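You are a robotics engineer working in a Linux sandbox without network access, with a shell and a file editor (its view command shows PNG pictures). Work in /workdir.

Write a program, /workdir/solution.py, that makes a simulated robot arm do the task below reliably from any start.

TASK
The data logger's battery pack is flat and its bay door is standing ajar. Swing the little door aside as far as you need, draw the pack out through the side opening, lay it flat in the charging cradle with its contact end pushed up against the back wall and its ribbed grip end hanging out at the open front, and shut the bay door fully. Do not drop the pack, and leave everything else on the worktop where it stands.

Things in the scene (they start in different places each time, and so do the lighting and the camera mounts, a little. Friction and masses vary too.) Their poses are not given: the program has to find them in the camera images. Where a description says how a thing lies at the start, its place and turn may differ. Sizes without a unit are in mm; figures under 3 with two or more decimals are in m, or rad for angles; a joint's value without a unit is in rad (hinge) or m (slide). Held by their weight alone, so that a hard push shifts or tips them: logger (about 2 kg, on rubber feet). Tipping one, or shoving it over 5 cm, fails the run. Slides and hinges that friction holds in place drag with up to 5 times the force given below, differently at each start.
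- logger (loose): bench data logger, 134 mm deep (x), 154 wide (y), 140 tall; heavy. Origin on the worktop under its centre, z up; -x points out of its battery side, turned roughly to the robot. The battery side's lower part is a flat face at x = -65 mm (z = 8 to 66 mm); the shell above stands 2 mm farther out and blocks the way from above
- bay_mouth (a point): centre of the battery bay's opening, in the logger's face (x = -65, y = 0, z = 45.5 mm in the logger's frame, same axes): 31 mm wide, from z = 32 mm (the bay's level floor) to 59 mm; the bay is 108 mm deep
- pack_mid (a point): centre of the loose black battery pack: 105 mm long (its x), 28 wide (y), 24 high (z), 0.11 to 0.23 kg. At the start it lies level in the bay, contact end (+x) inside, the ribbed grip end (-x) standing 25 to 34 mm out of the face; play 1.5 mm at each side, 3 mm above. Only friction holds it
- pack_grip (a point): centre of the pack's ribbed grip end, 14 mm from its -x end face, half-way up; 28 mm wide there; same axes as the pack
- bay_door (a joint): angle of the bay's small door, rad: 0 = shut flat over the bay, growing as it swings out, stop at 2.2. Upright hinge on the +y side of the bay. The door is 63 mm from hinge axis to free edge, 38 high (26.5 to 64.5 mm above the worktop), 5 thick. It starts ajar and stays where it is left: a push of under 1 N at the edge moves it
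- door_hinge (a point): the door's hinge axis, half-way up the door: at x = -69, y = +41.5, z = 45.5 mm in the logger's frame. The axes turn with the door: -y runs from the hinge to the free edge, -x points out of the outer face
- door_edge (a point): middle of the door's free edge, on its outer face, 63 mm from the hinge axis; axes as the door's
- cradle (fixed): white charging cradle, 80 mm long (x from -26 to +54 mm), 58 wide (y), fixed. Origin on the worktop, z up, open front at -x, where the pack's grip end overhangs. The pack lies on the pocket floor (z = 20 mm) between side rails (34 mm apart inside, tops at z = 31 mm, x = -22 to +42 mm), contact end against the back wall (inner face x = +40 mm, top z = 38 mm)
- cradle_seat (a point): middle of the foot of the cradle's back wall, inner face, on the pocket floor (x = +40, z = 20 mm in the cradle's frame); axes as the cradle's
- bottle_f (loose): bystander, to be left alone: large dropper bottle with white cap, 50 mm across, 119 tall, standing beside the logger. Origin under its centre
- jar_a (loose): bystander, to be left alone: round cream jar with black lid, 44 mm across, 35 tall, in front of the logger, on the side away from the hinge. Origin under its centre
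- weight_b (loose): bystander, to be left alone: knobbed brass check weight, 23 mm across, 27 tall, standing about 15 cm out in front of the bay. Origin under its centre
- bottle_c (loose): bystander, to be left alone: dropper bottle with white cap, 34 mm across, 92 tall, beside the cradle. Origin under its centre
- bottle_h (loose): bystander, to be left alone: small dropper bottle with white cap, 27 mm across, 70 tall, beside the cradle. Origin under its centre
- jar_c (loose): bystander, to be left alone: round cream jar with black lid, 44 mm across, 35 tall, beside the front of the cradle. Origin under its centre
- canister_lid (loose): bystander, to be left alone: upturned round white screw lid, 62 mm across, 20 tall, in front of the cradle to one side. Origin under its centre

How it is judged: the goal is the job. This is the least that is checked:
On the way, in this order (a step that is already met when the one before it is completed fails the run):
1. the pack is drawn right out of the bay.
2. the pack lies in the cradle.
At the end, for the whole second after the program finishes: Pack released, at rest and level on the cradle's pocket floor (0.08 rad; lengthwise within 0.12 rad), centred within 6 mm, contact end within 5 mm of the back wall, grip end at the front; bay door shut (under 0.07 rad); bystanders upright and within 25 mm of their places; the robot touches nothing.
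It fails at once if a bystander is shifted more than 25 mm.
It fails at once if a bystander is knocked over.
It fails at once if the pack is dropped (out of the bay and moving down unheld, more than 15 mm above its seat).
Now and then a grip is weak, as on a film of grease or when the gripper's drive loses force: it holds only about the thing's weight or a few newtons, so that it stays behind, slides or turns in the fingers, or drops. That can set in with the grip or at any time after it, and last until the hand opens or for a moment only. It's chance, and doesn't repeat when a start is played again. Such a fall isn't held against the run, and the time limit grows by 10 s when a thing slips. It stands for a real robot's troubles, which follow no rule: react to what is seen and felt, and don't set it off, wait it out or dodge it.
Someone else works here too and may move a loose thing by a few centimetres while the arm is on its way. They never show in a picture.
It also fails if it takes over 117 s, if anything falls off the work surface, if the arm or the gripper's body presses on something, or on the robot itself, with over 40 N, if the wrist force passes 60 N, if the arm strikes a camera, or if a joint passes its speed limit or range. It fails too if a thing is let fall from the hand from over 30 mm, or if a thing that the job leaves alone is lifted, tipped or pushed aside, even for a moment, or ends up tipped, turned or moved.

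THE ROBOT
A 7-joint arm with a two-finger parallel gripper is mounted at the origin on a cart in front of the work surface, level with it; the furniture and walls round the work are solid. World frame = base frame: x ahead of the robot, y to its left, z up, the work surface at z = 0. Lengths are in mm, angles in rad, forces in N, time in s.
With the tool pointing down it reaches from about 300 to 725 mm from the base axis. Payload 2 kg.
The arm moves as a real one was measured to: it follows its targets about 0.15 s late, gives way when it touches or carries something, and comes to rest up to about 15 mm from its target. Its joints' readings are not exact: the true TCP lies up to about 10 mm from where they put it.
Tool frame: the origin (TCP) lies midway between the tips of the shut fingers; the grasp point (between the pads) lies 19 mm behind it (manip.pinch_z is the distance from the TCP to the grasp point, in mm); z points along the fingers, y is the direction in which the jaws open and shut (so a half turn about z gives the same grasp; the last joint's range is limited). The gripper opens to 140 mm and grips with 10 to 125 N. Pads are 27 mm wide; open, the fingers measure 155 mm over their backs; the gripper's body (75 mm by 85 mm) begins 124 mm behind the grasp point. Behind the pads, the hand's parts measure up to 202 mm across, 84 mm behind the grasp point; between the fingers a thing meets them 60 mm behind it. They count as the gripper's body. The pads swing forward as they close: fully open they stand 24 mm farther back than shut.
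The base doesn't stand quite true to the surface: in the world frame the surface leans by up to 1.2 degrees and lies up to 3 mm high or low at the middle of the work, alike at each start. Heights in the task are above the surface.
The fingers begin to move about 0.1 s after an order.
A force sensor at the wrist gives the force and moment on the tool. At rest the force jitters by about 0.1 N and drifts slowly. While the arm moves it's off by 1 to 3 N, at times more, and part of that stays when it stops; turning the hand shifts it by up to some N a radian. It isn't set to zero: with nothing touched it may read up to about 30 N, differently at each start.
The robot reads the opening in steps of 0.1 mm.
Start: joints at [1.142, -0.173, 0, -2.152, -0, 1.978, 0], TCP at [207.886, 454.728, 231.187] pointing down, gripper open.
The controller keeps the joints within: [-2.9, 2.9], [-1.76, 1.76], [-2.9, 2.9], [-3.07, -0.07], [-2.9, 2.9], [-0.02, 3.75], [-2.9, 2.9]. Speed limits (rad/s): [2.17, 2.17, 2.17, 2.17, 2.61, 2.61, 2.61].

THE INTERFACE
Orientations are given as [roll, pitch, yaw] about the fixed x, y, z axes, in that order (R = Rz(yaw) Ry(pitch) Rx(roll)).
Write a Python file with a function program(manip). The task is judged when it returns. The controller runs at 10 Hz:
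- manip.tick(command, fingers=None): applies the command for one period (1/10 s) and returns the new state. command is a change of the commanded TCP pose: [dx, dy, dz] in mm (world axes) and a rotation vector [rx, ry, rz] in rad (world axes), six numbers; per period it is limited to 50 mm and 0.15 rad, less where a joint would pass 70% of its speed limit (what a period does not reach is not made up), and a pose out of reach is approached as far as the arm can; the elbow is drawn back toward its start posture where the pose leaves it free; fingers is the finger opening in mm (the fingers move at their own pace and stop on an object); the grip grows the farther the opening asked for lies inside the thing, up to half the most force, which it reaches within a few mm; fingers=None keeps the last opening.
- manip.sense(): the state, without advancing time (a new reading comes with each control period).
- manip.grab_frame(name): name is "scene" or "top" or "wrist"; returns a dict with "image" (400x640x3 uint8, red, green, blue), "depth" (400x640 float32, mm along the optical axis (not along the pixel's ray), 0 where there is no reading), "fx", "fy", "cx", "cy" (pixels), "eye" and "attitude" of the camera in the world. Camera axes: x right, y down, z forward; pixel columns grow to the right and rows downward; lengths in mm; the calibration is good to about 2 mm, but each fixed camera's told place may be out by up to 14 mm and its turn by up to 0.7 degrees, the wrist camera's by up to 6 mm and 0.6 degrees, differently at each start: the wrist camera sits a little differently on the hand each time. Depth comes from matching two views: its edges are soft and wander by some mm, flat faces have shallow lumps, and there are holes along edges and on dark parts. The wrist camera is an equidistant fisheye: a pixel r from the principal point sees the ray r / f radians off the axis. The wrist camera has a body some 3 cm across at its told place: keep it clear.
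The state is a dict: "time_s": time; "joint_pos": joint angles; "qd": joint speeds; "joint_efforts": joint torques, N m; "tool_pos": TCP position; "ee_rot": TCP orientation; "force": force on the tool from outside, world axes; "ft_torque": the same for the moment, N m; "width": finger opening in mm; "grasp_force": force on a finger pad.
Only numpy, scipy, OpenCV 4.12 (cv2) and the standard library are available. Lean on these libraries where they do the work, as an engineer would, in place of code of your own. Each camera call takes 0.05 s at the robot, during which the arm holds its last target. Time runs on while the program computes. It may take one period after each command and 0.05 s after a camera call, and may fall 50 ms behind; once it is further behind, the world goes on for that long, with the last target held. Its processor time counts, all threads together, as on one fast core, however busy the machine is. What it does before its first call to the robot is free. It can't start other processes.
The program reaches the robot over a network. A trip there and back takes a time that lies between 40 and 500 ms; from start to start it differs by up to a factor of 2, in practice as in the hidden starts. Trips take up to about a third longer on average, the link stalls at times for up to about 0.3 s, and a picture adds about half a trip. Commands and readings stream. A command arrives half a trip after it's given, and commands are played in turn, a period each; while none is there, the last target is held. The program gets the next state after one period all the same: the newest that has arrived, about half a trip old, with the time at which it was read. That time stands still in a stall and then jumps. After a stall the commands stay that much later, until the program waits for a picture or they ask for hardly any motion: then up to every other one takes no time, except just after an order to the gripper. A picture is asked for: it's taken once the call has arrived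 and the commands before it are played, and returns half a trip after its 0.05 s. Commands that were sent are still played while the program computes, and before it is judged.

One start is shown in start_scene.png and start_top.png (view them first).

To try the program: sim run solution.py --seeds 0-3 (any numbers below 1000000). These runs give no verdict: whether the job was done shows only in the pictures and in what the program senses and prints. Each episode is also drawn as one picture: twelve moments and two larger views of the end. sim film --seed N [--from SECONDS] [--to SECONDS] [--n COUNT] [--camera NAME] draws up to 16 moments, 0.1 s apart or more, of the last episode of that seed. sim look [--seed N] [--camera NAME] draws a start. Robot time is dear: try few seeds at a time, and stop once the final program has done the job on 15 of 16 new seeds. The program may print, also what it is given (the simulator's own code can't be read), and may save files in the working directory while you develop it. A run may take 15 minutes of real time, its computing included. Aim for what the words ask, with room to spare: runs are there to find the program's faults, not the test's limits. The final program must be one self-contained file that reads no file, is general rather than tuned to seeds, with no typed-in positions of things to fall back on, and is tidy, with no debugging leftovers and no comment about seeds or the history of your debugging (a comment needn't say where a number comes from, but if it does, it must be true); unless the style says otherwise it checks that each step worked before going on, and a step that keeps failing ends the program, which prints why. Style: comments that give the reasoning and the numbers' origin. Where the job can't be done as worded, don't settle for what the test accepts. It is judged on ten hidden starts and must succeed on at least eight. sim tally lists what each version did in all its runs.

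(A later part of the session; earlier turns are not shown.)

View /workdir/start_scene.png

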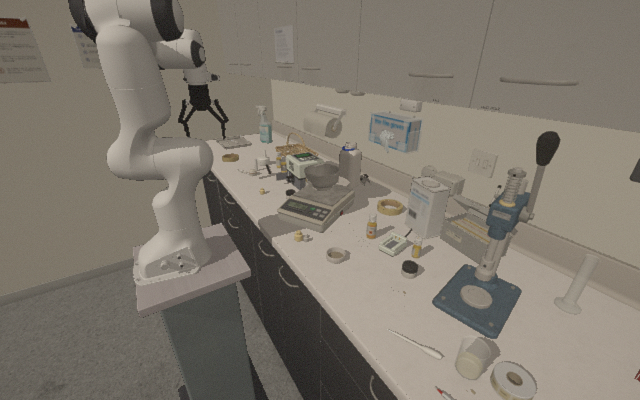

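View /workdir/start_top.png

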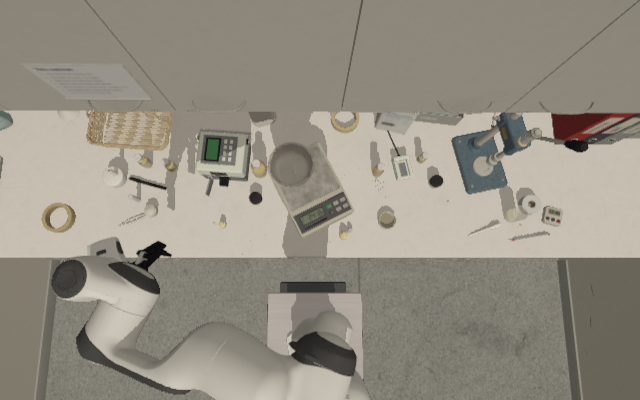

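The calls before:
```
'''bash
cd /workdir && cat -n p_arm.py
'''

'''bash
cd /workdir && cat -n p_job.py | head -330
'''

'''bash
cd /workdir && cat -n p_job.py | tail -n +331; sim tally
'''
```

```text
     1	
     2	
     3	# ---------------------------------------------------------------- motion
     4	
     5	# The arm's links as modified Denavit-Hartenberg rows (a, d, alpha), in m. These are a Franka
     6	# Panda's; they reproduce the reported TCP when it is put 244 mm beyond the flange.
     7	LINKS = [(0, 0.333, 0), (0, 0, -np.pi / 2), (0, 0.316, np.pi / 2), (0.0825, 0, np.pi / 2),
     8	         (-0.0825, 0.384, -np.pi / 2), (0, 0, np.pi / 2), (0.088, 0, np.pi / 2)]
     9	FLANGE, TCP = 0.107, 0.351
    10	# The controller acts like springs in the joints (N m/rad) and at the flange (N/m, N m/rad),
    11	# working against dry friction in each joint (N m). With these values that model matched
    12	# recorded moves to about 1 mm.
    13	JOINT_SPRINGS = np.array([40, 30, 50, 25, 35, 25, 10.0])
    14	FLANGE_SPRINGS = np.array([1000, 1000, 1000, 13, 13, 13.0])
    15	JOINT_FRICTION = np.array([1.3, 1.6, 1.1, 1.1, 0.9, 1.1, 0.35])
    16	
    17	
    18	def jacobians(joints):
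    19	    """The Jacobians of the flange and of the TCP, in m and rad."""
    20	    T, axes, origins = np.eye(4), [], []
    21	    for (a, d, alpha), angle in zip(LINKS, joints):
    22	        T = T @ pose((a, 0, 0), (alpha, 0, 0)) @ pose((0, 0, d), (0, 0, angle))
    23	        axes.append(T[:3, 2])
    24	        origins.append(T[:3, 3])
    25	    return [np.c_[np.cross(axes, apply(T, (0, 0, reach)) - origins), axes].T
    26	            for reach in (FLANGE, TCP)]
    27	
    28	
    29	def difference(A, B):
    30	    """The shift and rotation vector, in world axes, that take pose B to pose A."""
    31	    return np.r_[A[:3, 3] - B[:3, 3], Rotation.from_matrix(A[:3, :3] @ B[:3, :3].T).as_rotvec()]
    32	
    33	
    34	def displaced(T, change):
    35	    moved = shifted(T, change[:3])
    36	    moved[:3, :3] = Rotation.from_rotvec(change[3:]).as_matrix() @ T[:3, :3]
    37	    return moved
    38	
    39	
    40	class Arm:
    41	    """Streams poses to the controller so that the TCP really follows them.
    42	
    43	    Left alone, a joint sticks for about 0.04 rad whenever it reverses, which throws the TCP up
    44	    to 15 mm off a straight line. So each target leads the goal by as much as the springs need
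    45	    to overcome friction in the direction each joint is to turn, and a slow trim takes up the rest.
    46	    """
    47	
    48	    LAG = 7      # periods from a command to the reading that shows it: a round trip plus the arm
    49	    GAIN = 0.08  # share of the pose error trimmed each period; slow enough for that lag
    50	    LEAD = 0.85  # share of the friction made up for; too much would make the joints hunt
    51	    FLIP = 0.001  # turn of a joint's goal over which its lead builds up
    52	    METRES = np.array([1e-3, 1e-3, 1e-3, 1, 1, 1])
    53	
    54	    def __init__(self, manip):
    55	        self.manip, self.state = manip, manip.sense()
    56	        self.goal = self.aim = self.sent = self.tool
    57	        self.trim = np.zeros(6)
    58	        self.sliding = np.zeros(7)   # the way each joint last turned, from -1 to 1
    59	        self.trail = deque([self.goal] * self.LAG, self.LAG)
    60	        self.forces = deque([self.state["force"]] * 3, 3)
    61	        self.zero = self.state["force"]
    62	        self.jaws = JAWS_WIDE
    63	        self.watch = None   # called after each period; may raise
    64	
    65	    @property
    66	    def tool(self):
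    67	        return pose(self.state["tool_pos"], self.state["ee_rot"])
    68	
    69	    @property
    70	    def force(self):
    71	        """Force since the last tare; the median of three readings rejects jolts."""
    72	        return np.median(self.forces, axis=0) - self.zero
    73	
    74	    def tare(self):
    75	        self.zero = np.mean(self.forces, axis=0)
    76	
    77	    def path_error(self):
    78	        """The error to the nearest point of the recent path, so that lag does not count as one."""
    79	        tool = self.tool
    80	        errors = ndimage.zoom([difference(T, tool) for T in self.trail], (8, 1), order=1,
    81	                              mode="nearest")
    82	        return errors[np.linalg.norm(errors * (1, 1, 1, 100, 100, 100), axis=1).argmin()]
    83	
    84	    def step(self, goal, trim=False):
    85	        """One period toward `goal`. Trim only in free air: in contact it would wind up."""
    86	        self.goal = goal
    87	        self.trail.append(goal)
    88	        if trim:
    89	            limit = np.repeat([8, 0.02], 3)
    90	            self.trim += self.GAIN * np.clip(self.path_error(), -limit, limit)
    91	        aim = displaced(goal, self.trim)
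    92	        flange, tcp = jacobians(self.state["joint_pos"])
    93	        inverse = np.linalg.pinv(tcp, rcond=0.01)
    94	        # The joints turn with the aim, and with the controller's own drawing back of the elbow.
    95	        drift = (np.eye(7) - inverse @ tcp) @ self.state["qd"] * 0.1
    96	        turning = inverse @ (difference(aim, self.aim) * self.METRES) + drift
    97	        self.sliding = np.clip(self.sliding + turning / self.FLIP, -1, 1)
    98	        springs = np.diag(JOINT_SPRINGS) + flange.T @ (FLANGE_SPRINGS[:, None] * flange)
    99	        lead = tcp @ np.linalg.solve(springs, self.LEAD * JOINT_FRICTION * self.sliding)
   100	        target = displaced(aim, lead / self.METRES)
   101	        # The controller drops what it cannot do in a period, so ask for well under its limits.
   102	        command = difference(target, self.sent)
   103	        command /= max(1, np.linalg.norm(command[:3]) / 32, np.linalg.norm(command[3:]) / 0.11)
   104	        self.state = self.manip.tick(command, self.jaws)
   105	        self.aim, self.sent = aim, displaced(self.sent, command)
   106	        self.forces.append(self.state["force"])
   107	        if self.watch:
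   108	            self.watch()
   109	
   110	    def wait(self, periods, trim=False):
   111	        for _ in range(periods):
   112	            self.step(self.goal, trim)
   113	
   114	    def move(self, *waypoints, speed=200.0, trim=False, until=None):
   115	        """Follow waypoints with rounded corners. Returns False if `until()` cut it short."""
   116	        poses = [self.goal, *waypoints]
   117	        places = np.array([T[:3, 3] for T in poses])
   118	        turns = Rotation.from_matrix([T[:3, :3] for T in poses])
   119	        # 0.8 rad/s keeps the wrist joints under half of their speed limit.
   120	        spans = np.maximum(np.linalg.norm(np.diff(places, axis=0), axis=1) / speed,
   121	                           (turns[1:] * turns[:-1].inv()).magnitude() / 0.8)
   122	        knots = np.r_[0, np.cumsum(spans + 1e-3)]
   123	        ramp = 2 if speed > 100 else 1   # periods on either side over which the path is smoothed
   124	        times = np.linspace(0, knots[-1], int(np.ceil(knots[-1] / 0.1)) + 1)
   125	        times = np.pad(times, ramp, mode="edge")[1:]
   126	        path = np.c_[[np.interp(times, knots, axis) for axis in places.T] + [times]].T
   127	        path = ndimage.uniform_filter1d(path, 2 * ramp + 1, axis=0, mode="nearest")
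   128	        attitudes = Slerp(knots, turns)(np.clip(path[:, 3], 0, knots[-1])).as_matrix()
   129	        for place, attitude in zip(path[:, :3], attitudes):
   130	            goal = np.eye(4)
   131	            goal[:3, :3], goal[:3, 3] = attitude, place
   132	            self.step(goal, trim)
   133	            if until and until():
   134	                return False
   135	        return True
   136	
   137	    def settle(self, tolerance=1.5, until=None, patience=25):
   138	        """Hold the goal until the arm has come to it. Returns False if it does not."""
   139	        close = 0
   140	        for _ in range(patience):
   141	            there = np.linalg.norm(difference(self.goal, self.tool)[:3]) < tolerance
   142	            self.step(self.goal, not there)
   143	            close = close + 1 if there else 0
   144	            if until and until():
   145	                return False
   146	            if close >= 3:
   147	                return True
   148	        return False
   149	
   150	    def stop(self):
   151	        """Give up the rest of a move: stay where the arm is, which also relieves a contact."""
   152	        self.goal = shifted(self.goal, difference(self.tool, self.goal)[:3])
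   153	        self.wait(1)
   154	
   155	    def guarded(self, *waypoints, speed, limit, what, trim=True, tolerance=None):
   156	        """Move, and settle if given a tolerance. On meeting more than `limit` N, back away."""
   157	        passed, old_trim = [self.goal], self.trim.copy()
   158	
   159	        def blocked():
   160	            passed.append(self.goal)
   161	            return np.linalg.norm(self.force) > limit
   162	
   163	        self.tare()
   164	        if self.move(*waypoints, speed=speed, trim=trim, until=blocked) and tolerance:
   165	            self.settle(tolerance, blocked)
   166	        if blocked():
   167	            self.trim = old_trim
   168	            self.stop()
   169	            # Go back the way it came, which is known to be free, by up to 40 mm.
   170	            distances = [np.linalg.norm(difference(T, self.goal)[:3]) for T in passed]
   171	            back = int(np.argmin(distances))
   172	            while back > 0 and distances[back] < 40:
   173	                back -= 1
   174	            self.move(passed[back], speed=80)
   175	            raise Retry(f"the hand met something while {what}")
   176	        if tolerance and np.linalg.norm(difference(self.goal, self.tool)[:3]) > 2 * tolerance:
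   177	            raise Retry(f"the arm did not come to its place while {what}")
   178	
   179	    def push(self, direction, reach, speed, force):
   180	        """Creep along a direction until it resists with `force`, and stay pressing."""
   181	        def resisted():
   182	            return self.force @ direction < -force
   183	
   184	        self.move(shifted(self.goal, direction * reach), speed=speed, until=resisted)
   185	        for _ in range(self.LAG):
   186	            if resisted():
   187	                break
   188	            self.wait(1)
   189	
   190	    def set_jaws(self, opening):
   191	        """Order an opening and wait until the fingers reach it or stop on something."""
   192	        self.jaws = opening
   193	        widths = deque(maxlen=3)
   194	        for period in range(25):
   195	            self.wait(1)
   196	            widths.append(self.state["width"])
   197	            if abs(widths[-1] - opening) < 1 or (period > self.LAG and np.ptp(widths) < 0.3):
   198	                return
```

```text
     1	
     2	
     3	# ---------------------------------------------------------------- the job
     4	
     5	class Job:
     6	    def __init__(self, manip):
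     7	        self.camera = WristCamera(manip)
     8	        self.arm = Arm(manip)
     9	        self.survey, pixels = top_view(manip)
    10	        self.logger = spot_logger(self.survey, pixels)
    11	        self.cradle = spot_cradle(self.survey, pixels)
    12	        self.surveyed_cradle = self.cradle
    13	        # Travel 55 mm above the tallest thing between the two. The soft depth hides a thin
    14	        # rim's last 10 mm, and at speed the pack's nose hangs up to 20 mm below the TCP's path.
    15	        sides = self.logger[1, 3], self.cradle[1, 3]
    16	        between = within(self.survey.points, (330, min(sides), -50), (650, max(sides), 210))
    17	        self.travel_z = np.percentile(self.survey.heights[between], 99.5) + 55
    18	        self.say(f"DBG travel {self.travel_z:.0f}")
    19	        self.door = None
    20	        self.pack = self.logger @ pose((FACE_X, 0, BAY_FLOOR))   # where it was last known to be
    21	        self.hold = None   # the pack's pose in the tool frame while it is held
    22	
    23	    def say(self, text):
    24	        print(f"{self.arm.state['time_s']:5.1f} s  {text}")
    25	
    26	    def attempt(self, step, name, tries):
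    27	        for _ in range(tries):
    28	            try:
    29	                return step()
    30	            except Retry as trouble:
    31	                reason = trouble
    32	                self.say(f"{name}: {trouble}")
    33	        raise Failed(f"{name} failed {tries} times, the last because {reason}")
    34	
    35	    def look(self):
    36	        self.arm.wait(3)   # the arm is still catching up when the last command has been played
    37	        return self.camera.look()
    38	
    39	    def travel(self, target):
    40	        """Go to a pose: directly if it is close, otherwise above everything on the worktop."""
    41	        here = self.arm.goal
    42	        (x0, y0, z0), (x1, y1, z1) = here[:3, 3], target[:3, 3]
    43	        if np.hypot(x1 - x0, y1 - y0) < 90 and abs(twist(target) - twist(here)) < 0.5:
    44	            route = [shifted(here, (0, 0, z1 - z0))] if z1 > z0 + 20 and z0 < 75 else []
    45	        else:
    46	            # Rising a little backward keeps the pack's nose off the logger's face.
    47	            rise = max(0, self.travel_z - z0)
    48	            first = shifted(here, -0.15 * rise * ahead(here) + (0, 0, rise))
    49	            last = shifted(target, (min(0, FARTHEST_HIGH - x1), 0, max(0, self.travel_z - z1)))
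    50	            route = [first]
    51	            # A big turn goes by its half-way point, the way round that the last joint allows.
    52	            if abs(twist(first)) > 1.5:
    53	                route.append(swivelled(first, -twist(first) / 2))
    54	            if abs(y1 - y0) > 250:
    55	                route.append(hand(pose(), (LANE_X, (y0 + y1) / 2, self.travel_z)))
    56	                if x1 > LANE_X + 60:
    57	                    route.append(shifted(last, (LANE_X + 30 - last[0, 3], 0, 0)))
    58	            if abs(twist(last)) > 1.5:
    59	                route.append(swivelled(last, -twist(last) / 2))
    60	            route.append(last)
    61	        self.arm.guarded(*route, target, speed=230 if route else 110, limit=14, trim=False,
    62	                         what="travelling")
    63	
    64	    def face_logger(self, height=95):
    65	        """Measure logger and door between the open fingers, following the logger if it moved."""
    66	        self.arm.jaws = JAWS_WIDE
    67	        for _ in range(4):
    68	            self.travel(hand(self.logger, (-128, 0, height)))
    69	            self.arm.wait(2)
    70	            view = self.look()
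    71	            logger = measure_logger(view, self.logger)
    72	            if logger is None:   # partly hidden by a finger: from higher up more is in sight
    73	                height = min(height + 40, self.travel_z)
    74	                continue
    75	            moved = np.linalg.norm(logger[:2, 3] - self.logger[:2, 3])
    76	            self.logger, self.door = logger, measure_door(view, logger)
    77	            self.say(f"DBG logger {logger[:3,3].round(1)} {heading(logger):.3f} door {self.door}")
    78	            if moved < 30 and self.door is not None:
    79	                return view
    80	        raise Failed("the wrist camera cannot make out the logger and its door")
    81	
    82	    def lower_fingertips(self, xy, what):
    83	        """Bring the shut fingers down to the door's height at xy in the logger's frame."""
    84	        self.arm.jaws = 0.0
    85	        self.travel(hand(self.logger, (*xy, DOOR_PUSH_Z + 32)))
    86	        self.arm.settle(3)
    87	        self.arm.set_jaws(0.0)
    88	        self.arm.guarded(hand(self.logger, (*xy, DOOR_PUSH_Z)), speed=45, limit=5, what=what)
    89	
    90	    def open_door(self):
    91	        """Push the door aside with the back of a finger, if it is in the way. Returns a view."""
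    92	        view = self.face_logger(120 if self.door is None else 95)
    93	        if self.door >= DOOR_OPEN:
    94	            return view
    95	        # Come down beside the free edge and beyond the pack, which stands out 34 at the most.
    96	        edge = door_point(self.door, DOOR_LENGTH)
    97	        x = np.clip(edge[0], -124, FACE_X - 34 - PAD_HALF_WIDTH - 5)
    98	        self.lower_fingertips((x, edge[1] - 19), "reaching in beside the door")
    99	        # The shut fingers are 14 thick, so ending at y = 39 leaves the door just past square.
   100	        # It drags with up to 5 N at its edge, and the finger acts at two thirds of that radius.
   101	        # The trim makes up for the arm giving way, and is put back afterwards.
   102	        trim = self.arm.trim.copy()
   103	        self.arm.guarded(hand(self.logger, (-124, 39, DOOR_PUSH_Z)), speed=40, limit=11,
   104	                         tolerance=3, what="opening the door")
   105	        self.arm.trim = trim
   106	        self.arm.move(hand(self.logger, (-126, 24, DOOR_PUSH_Z + 8)),
   107	                      hand(self.logger, (-128, 15, DOOR_PUSH_Z + 35)), speed=90)
   108	        view = self.face_logger()
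   109	        if self.door < DOOR_OPEN:
   110	            raise Retry(f"the door stands at only {self.door:.2f} rad")
   111	        self.say(f"door opened to {self.door:.2f} rad")
   112	        return view
   113	
   114	    def find_pack(self):
   115	        """Look for the pack where it was last known to be: in the bay, or lying about."""
   116	        if within(local(self.logger, self.pack[:3, 3]), (-180, -70, -20), (0, 70, 300)):
   117	            view = self.attempt(self.open_door, "opening the door", 3)
   118	            pack = pack_in_bay(view, self.logger)
   119	            if pack is None:
   120	                pack = pack_lying_about(view, self.logger)
   121	            if pack is not None:
   122	                return pack, view
   123	        self.arm.jaws = JAWS_WIDE
   124	        x, y = self.pack[:2, 3]
   125	        for aside in (0, -110, 110):
   126	            above = (np.clip(x - 50, LANE_X - 20, FARTHEST_HIGH), y + aside, self.travel_z - 20)
   127	            self.travel(hand(pose(), above))
   128	            view = self.look()
   129	            pack = pack_lying_about(view, self.logger)
   130	            if pack is not None:
   131	                return pack, view
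   132	        raise Failed("the pack is out of sight, or lies on its side or upside down")
   133	
   134	    def nose_in_bay(self, pack):
   135	        """How far the contact end reaches past the logger's face; -inf if it is elsewhere."""
   136	        nose = local(self.logger, apply(pack, (PACK[0] / 2, 0, 0)))
   137	        return nose[0] - FACE_X if within(nose, (-100, -77, 0), (60, 77, 140)) else -np.inf
   138	
   139	    def choose_grasp(self, view, pack):
   140	        """A tool pose in the pack's frame, as near to the grip end as there is room."""
   141	        # With the pack pointing back at the robot, a leaning hand would reach for the cabinets.
   142	        lean = LEAN if abs(heading(pack)) < 1.3 else 0.0
   143	        in_bay = self.nose_in_bay(pack) > 0
   144	        # The pads' front corner stays 4 mm off the logger's face; at 18 from the grip end it
   145	        # will be 8 mm off the cradle's front.
   146	        room = PACK[0] - max(self.nose_in_bay(pack), 0) - PAD_HALF_WIDTH - 4
   147	        for along in (min(18, room), 35, 52, 70, 87):
   148	            x = along - PACK[0] / 2
   149	            # Over the worktop or whatever else the pack lies on, the tips stay 4 mm up.
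   150	            z = -TIP_BELOW if in_bay and view.height(apply(pack, (x, 0, 0))) > 22 else -4.5
   151	            sides = [view.count(pack, (x - 17, y - 7, z - 2), (x + 15, y + 7, 80)) for y in (-27, 27)]
   152	            if in_bay or max(sides) < 25:
   153	                # Where the last joint cannot turn far enough, the pads swing the pack the rest.
   154	                grasp = hand(pose(), (x, 0, z), lean)
   155	                needed = twist(pack @ grasp)
   156	                return swivelled(grasp, np.clip(needed, -2.8, 2.8) - needed)
   157	        raise Failed("there is no room for the fingers beside the pack")
   158	
   159	    def grasp(self):
   160	        arm = self.arm
   161	        self.pack, view = self.find_pack()
   162	        grasp = self.choose_grasp(view, self.pack)
   163	        in_bay = self.nose_in_bay(self.pack) > 0
   164	        # Wait with the tips just above the pack, backed off along the fingers, and look again:
   165	        # this is the most exact view, and it shows whether someone has moved anything meanwhile.
   166	        arm.jaws = JAWS_AROUND
   167	        self.travel(shifted(self.pack @ grasp, self.pack[:3, :3] @ (-16, 0, 38)))
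   168	        arm.settle(2.5)
   169	        view = self.look()
   170	        pack = (pack_in_bay(view, self.logger) if in_bay else
   171	                fit_pack(view, self.pack, self.logger, (0, 1, 2, 5)))
   172	        if pack is None or np.linalg.norm(pack[:3, 3] - self.pack[:3, 3]) > 6:
   173	            arm.move(shifted(arm.goal, (0, 0, 25)), speed=100)
   174	            raise Retry("the pack is no longer where it was seen")
   175	        self.say(f"DBG pack {local(self.pack,pack[:3,3]).round(1)} inlogger {local(self.logger,pack[:3,3]).round(1)}")
   176	        self.pack = pack
   177	        arm.guarded(pack @ pose((-12, 0, 28)) @ grasp, pack @ pose((-5, 0, 4)) @ grasp, pack @ grasp,
   178	                    speed=35, limit=5, tolerance=1.5, what="reaching round the pack")
   179	        hold = np.linalg.inv(arm.tool) @ pack
   180	        self.say(f"DBG at grasp {difference(arm.goal,arm.tool).round(3)}")
   181	        arm.set_jaws(JAWS_GRIP)
   182	        # The pads centre the pack and square it up. A sound grip reads 62 N.
   183	        square = np.linalg.inv(swivelled(grasp, -heading(grasp)))
   184	        self.hold = shifted(square, (hold - np.linalg.inv(grasp))[:3, 3] * (1, 0, 1))
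   185	        arm.stop()
   186	        if arm.state["width"] < JAWS_EMPTY or arm.state["grasp_force"] < 35:
   187	            self.let_go()
   188	            raise Retry("the fingers have no firm grip on the pack")
   189	        arm.watch = self.watch_grip
   190	
   191	    def watch_grip(self):
   192	        if self.arm.state["width"] < JAWS_EMPTY:
   193	            self.pack = self.arm.tool @ self.hold
   194	            raise Slipped("the pack slipped out of the fingers")
   195	
   196	    def let_go(self):
   197	        """Open the fingers and draw them up and back, clear of the pack."""
   198	        arm = self.arm
   199	        arm.watch, self.hold = None, None
   200	        arm.set_jaws(JAWS_AROUND)
   201	        arm.stop()
   202	        back = -ahead(arm.goal)
   203	        arm.move(shifted(arm.goal, back * 4 + (0, 0, 15)), shifted(arm.goal, back * 14 + (0, 0, 55)),
   204	                 speed=70)
   205	
   206	    def check_hold(self):
   207	        """See how the pack sits in the fingers. Returns the view and the turn since last time."""
   208	        view = self.look()
   209	        hold = measure_hold(view, self.hold)
   210	        if hold is None:
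   211	            self.arm.set_jaws(JAWS_GRIP)   # if it has fallen out, the fingers will now show it
   212	            raise Retry("the fingers hold something, but the camera does not show the pack there")
   213	        change = np.linalg.inv(self.hold) @ hold
   214	        self.say(f"DBG hold {hold[:3,3].round(1)} turn {droop(change):.3f} slide {local(hold,PIVOT).round(1)} w {self.arm.state['width']:.1f} f {self.arm.state['grasp_force']:.0f}")
   215	        self.hold, self.pack = hold, view.tool @ hold
   216	        return view, abs(droop(change))
   217	
   218	    def fit_to_seat(self):
   219	        """Whether the hold lets the pack be laid in the cradle: by its grip end, hand leaning."""
   220	        tips = local(self.hold, (0, 0, 0))
   221	        return within(tips, (-56, -5, -20), (-30, 5, 4)) and abs(lean_of(self.hold) - LEAN) < 0.13
   222	
   223	    def draw_out(self):
   224	        """Pull the pack straight back until its contact end is 12 mm clear of the logger."""
   225	        arm = self.arm
   226	        for _ in range(4):
   227	            inside = self.nose_in_bay(self.pack)
   228	            if inside < -7:
   229	                return
   230	            # Stop once with 40 mm still inside, where the bay would hold a pack that slides.
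   231	            left = 40 if inside > 55 else -12
   232	            before = local(self.hold, PIVOT)
   233	            # A slight lift takes the pack off the bay's floor; there is 3 mm of play above it.
   234	            arm.guarded(shifted(arm.goal, self.logger[:3, :3] @ (left - inside, 0, 0.8)), speed=45,
   235	                        limit=9, trim=False, what="drawing the pack")
   236	            arm.wait(2)
   237	            self.check_hold()
   238	            if left > 0 and np.linalg.norm(local(self.hold, PIVOT) - before) > 4:
   239	                self.let_go()
   240	                raise Retry("the pack slides in the fingers")
   241	        raise Retry("the pack does not come out of the bay")
   242	
   243	    def lay_down(self):
   244	        """Put a badly held pack flat on the worktop, so that it can be gripped afresh."""
   245	        arm = self.arm
   246	        foot = (PACK[0] / 2, 0, -PACK[2] / 2)   # the contact end's lower edge, which lands first
   247	        view, _ = self.check_hold()
   248	        swinging = False
   249	        landed = view.height(apply(self.pack, foot)) < 6
   250	        if landed:
   251	            site = view.standing(apply(self.pack, foot)[:2], heading(view.tool))
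   252	            lean = lean_of(self.hold) - droop(self.pack)
   253	        else:
   254	            # Take the emptiest strip in front of the cradle.
   255	            offsets = [pose((x, y, 0)) for x in (-62, -80) for y in (0, -15, 15, -30, 30)]
   256	            offset = min(offsets, key=lambda T: self.survey.count(
   257	                self.surveyed_cradle @ T, (-125, -42, 9), (20, 42, 200)) // 8)
   258	            site = self.cradle @ offset
   259	            # A pack that hangs upright would jam, so the hand leans more to start it turning.
   260	            # If the pack does not follow, it swings freely and needs no such help.
   261	            lean = min(lean_of(self.hold), LEAN) + (0.35 if lean_of(self.hold) > 1.2 else 0)
   262	            self.travel(shifted(arm.goal, (0, 0, max(0, HANGING_Z - arm.goal[2, 3]))))
   263	            self.travel(hand(site, (-45, 0, HANGING_Z), lean))
   264	            view, turn = self.check_hold()
   265	            site, swinging = view.restood(site), turn > 0.2
   266	        held = local(self.hold, PIVOT) - foot
   267	        slope = lean_of(self.hold) - lean
   268	
   269	        def carrying(share, lift):
   270	            """The pack turns about its foot while the pads take their spot on it along an arc."""
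   271	            place = apply(pose(rpy=(0, share * slope, 0)), held) + (0, 0, lift)
   272	            place[2] = max(place[2], 17)   # keeps the fingertips 4 mm above the worktop
   273	            leaning = share * lean + (1 - share) * min(lean, LEAN)
   274	            return hand(site, place, leaning) @ pose(np.negative(PIVOT))
   275	
   276	        if not landed:
   277	            arm.guarded(carrying(1, 20), speed=70, limit=8, what="lowering the pack")
   278	            arm.guarded(carrying(1, 0), speed=25, limit=12, what="lowering the pack")
   279	            arm.wait(3)
   280	        if not swinging:
   281	            arm.set_jaws(JAWS_LIGHT)
   282	        # Pressing by a few mm, which is a few N, keeps the foot from skidding.
   283	        press = 2 if swinging else 6
   284	        arm.guarded(*[carrying(share, -1 - press * share) for share in np.linspace(1, 0, 8)],
   285	                    speed=45, limit=22, trim=False, what="laying the pack flat")
   286	        self.check_hold()
   287	        if abs(droop(self.pack)) > 0.3:   # its centre would still fall by over 15 mm
   288	            arm.set_jaws(JAWS_GRIP)
   289	            raise Retry("the pack did not come to lie flat")
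   290	        self.let_go()
   291	        raise Retry("the pack sat badly in the fingers and was put down for a new grip")
   292	
   293	    def seat(self):
   294	        arm = self.arm
   295	
   296	        def placing(x, z):
   297	            """Tool pose that puts the pack x before the back wall and z above the floor."""
   298	            place = (WALL_X - PACK[0] / 2 - x, 0, POCKET_FLOOR + PACK[2] / 2 + z)
   299	            return self.cradle @ pose(place) @ np.linalg.inv(self.hold)
   300	
   301	        if not self.fit_to_seat():
   302	            self.lay_down()
   303	        # The cradle shows past the fingertips. The high view gives its direction, and shows
   304	        # whether the pack has swung down on the way. The low view gives the cradle's place,
   305	        # since an error in the hand's attitude counts for less from close by.
   306	        for place, free in (((-30, 0, HANGING_Z), (0, 1, 5)), ((-8, 0, 64), (0, 1))):
   307	            self.travel(hand(self.cradle, place))
   308	            arm.wait(2)
   309	            view, _ = self.check_hold()
   310	            if not self.fit_to_seat():
   311	                self.lay_down()
   312	            cradle = measure_cradle(view, self.cradle, free, self.pack)
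   313	            if cradle is None:
   314	                raise Retry("the wrist camera cannot make out the cradle")
   315	            self.say(f"DBG cradle {local(self.cradle,cradle[:3,3]).round(1)} {heading(cradle):.3f}")
   316	            self.cradle = cradle
   317	        # The rails stand 11 high and leave 3 mm on each side, so settle just above them.
   318	        arm.guarded(placing(7, 26), placing(7, 16), speed=60, limit=8, tolerance=1.2,
   319	                    what="bringing the pack over the rails")
   320	        self.say(f"DBG above {local(self.cradle,(arm.tool@self.hold)[:3,3]).round(1)}")
   321	        arm.guarded(placing(7, 0), speed=18, limit=7, what="lowering the pack between the rails")
   322	        arm.wait(4)
   323	        self.say(f"DBG down {local(self.cradle,(arm.tool@self.hold)[:3,3]).round(1)} {arm.force.round(1)}")
   324	        above = arm.goal @ pose((0, 0, -25))
   325	        arm.tare()
   326	        arm.push(self.cradle[:3, 0], 16, speed=10, force=4)
   327	        self.say(f"DBG pushed {local(self.cradle,(arm.tool@self.hold)[:3,3]).round(1)} {arm.force.round(1)}")
   328	        # Only let go of a pack that lies on the floor with its centre well inside the pocket.
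   329	        self.check_hold()
   330	        x, _, z = local(self.cradle, self.pack[:3, 3])
```

```text
   331	        if x < -22 or z > POCKET_FLOOR + PACK[2] / 2 + 5:
   332	            arm.move(above, speed=50)
   333	            raise Retry("the pack did not go down into the pocket")
   334	        self.let_go()
   335	
   336	    def check_seated(self):
   337	        """Measure pack and cradle in one picture, to about half of the task's tolerances."""
   338	        self.arm.jaws = 90.0
   339	        self.travel(hand(self.cradle, (-70, 0, 100)))
   340	        view = self.look()
   341	        pack = fit_pack(view, self.pack, self.logger)
   342	        if pack is None:
   343	            raise Retry("the pack does not lie where it was let go")
   344	        self.pack = pack
   345	        cradle = measure_cradle(view, self.cradle, (0, 1), pack)
   346	        seen = np.linalg.inv(self.cradle if cradle is None else cradle) @ pack
   347	        x, y, z = seen[:3, 3]
   348	        gap, tilt = WALL_X - PACK[0] / 2 - x, np.arccos(seen[2, 2])
   349	        found = (f"{gap:.1f} mm from the back wall, {y:.1f} off centre, {z - 32:.1f} above the floor, "
   350	                 f"tilted {tilt:.3f} and turned {heading(seen):.3f} rad")
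   351	        if gap > 3 or abs(y) > 4.5 or abs(z - 32) > 3 or tilt > 0.06 or abs(heading(seen)) > 0.09:
   352	            raise Retry(f"the pack lies {found}")
   353	        self.say(f"pack seated: {found}")
   354	
   355	    def move_pack(self):
   356	        try:
   357	            if self.hold is None:
   358	                self.grasp()
   359	            self.draw_out()
   360	            self.seat()
   361	        except Slipped:
   362	            self.arm.watch = None
   363	            self.arm.stop()
   364	            self.let_go()
   365	            raise
   366	        self.check_seated()
   367	
   368	    def shut_door(self):
   369	        arm = self.arm
   370	        view = self.face_logger(120)
   371	        if self.door < DOOR_SHUT:
   372	            return
   373	
   374	        def behind(angle, along, gap):
   375	            """Where the shut fingers, 27 by 14 at the tips, stand `gap` off the door's outside."""
   376	            reach = PAD_HALF_WIDTH * abs(np.cos(angle)) + 7 * abs(np.sin(angle))
   377	            return door_point(angle, along, DOOR_OUTSIDE + reach + gap)
   378	
   379	        # Push as far out on the door as there is room for: that needs the least force.
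   380	        for along in (50, 42, 34):
   381	            x, y = behind(self.door, along, 8)
   382	            if view.count(self.logger, (x - 16, y - 4, DOOR_PUSH_Z - 8), (x + 10, y + 16, 130)) < 15:
   383	                break
   384	        self.lower_fingertips((x, y), "reaching in behind the door")
   385	        if self.door > 0.2:
   386	            angles = np.linspace(self.door, 0.14, 10)
   387	            arm.guarded(*[hand(self.logger, (*behind(angle, radius, 0), DOOR_PUSH_Z))
   388	                          for angle, radius in zip(angles, np.linspace(along, 52, 10))],
   389	                        speed=50, limit=11, trim=False, what="swinging the door")
   390	            arm.wait(3)
   391	        # Creep on until the force rises above the door's drag. About 9 N would slide the logger.
   392	        forward = self.logger[:3, 0]
   393	        drag = max(0, -arm.force @ forward)
   394	        arm.push(forward, 22, speed=9, force=drag + 2.5)
   395	        self.say(f"DBG shut drag {drag:.1f} {arm.force.round(1)} {local(self.logger,arm.tool[:3,3]).round(1)}")
   396	        arm.stop()
   397	        arm.move(shifted(arm.goal, -15 * forward), shifted(arm.goal, -35 * forward + (0, 0, 35)), speed=90)
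   398	        self.face_logger()
   399	        if self.door >= DOOR_SHUT:
   400	            raise Retry(f"the door still stands at {self.door:.2f} rad")
   401	        self.say(f"door shut: {self.door:.3f} rad")
   402	
   403	
   404	def program(manip):
   405	    try:
   406	        job = Job(manip)
   407	        job.attempt(job.move_pack, "moving the pack", 6)
   408	        job.attempt(job.shut_door, "shutting the door", 3)
   409	        job.say("done")
   410	    except Failed as reason:
   411	        print(f"stopped: {reason}")
versions 1-11: 28 runs
version 12, e3.py: 1 runs, on seeds 6; peak wrist force 6 N, highest fall 0 mm, largest shift of a thing to be left alone 0 mm
version 13, e1.py: 1 runs, on seeds 2; peak wrist force 7 N, highest fall 0 mm, largest shift of a thing to be left alone 0 mm
version 14, e4.py: 1 runs, on seeds 5; peak wrist force 7 N, highest fall 0 mm, largest shift of a thing to be left alone 0 mm
version 15, e2.py: 1 runs, on seeds 3; peak wrist force 30 N, highest fall 1 mm, largest shift of a thing to be left alone 0 mm
version 16, e3.py: 1 runs, on seeds 7; peak wrist force 6 N, highest fall 670 mm, largest shift of a thing to be left alone 0 mm
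version 17, e4.py: 1 runs, on seeds 4; peak wrist force 7 N, highest fall 0 mm, largest shift of a thing to be left alone 0 mm
version 18, e2.py: 1 runs, on seeds 6; peak wrist force 6 N, highest fall 0 mm, largest shift of a thing to be left alone 0 mm
version 19, e1.py: 1 runs, on seeds 3; peak wrist force 7 N, highest fall 0 mm, largest shift of a thing to be left alone 0 mm
version 20, e3.py: 1 runs, on seeds 2; peak wrist force 4 N, highest fall 84 mm, largest shift of a thing to be left alone 0 mm
version 21, e4.py: 1 runs, on seeds 1; peak wrist force 7 N, highest fall 0 mm, largest shift of a thing to be left alone 0 mm
version 22, e2.py: 1 runs, on seeds 9; peak wrist force 8 N, highest fall 0 mm, largest shift of a thing to be left alone 0 mm
version 23, e1.py: 1 runs, on seeds 8; peak wrist force 6 N, highest fall 96 mm, largest shift of a thing to be left alone 0 mm
The program as it stands hasn't run.
```

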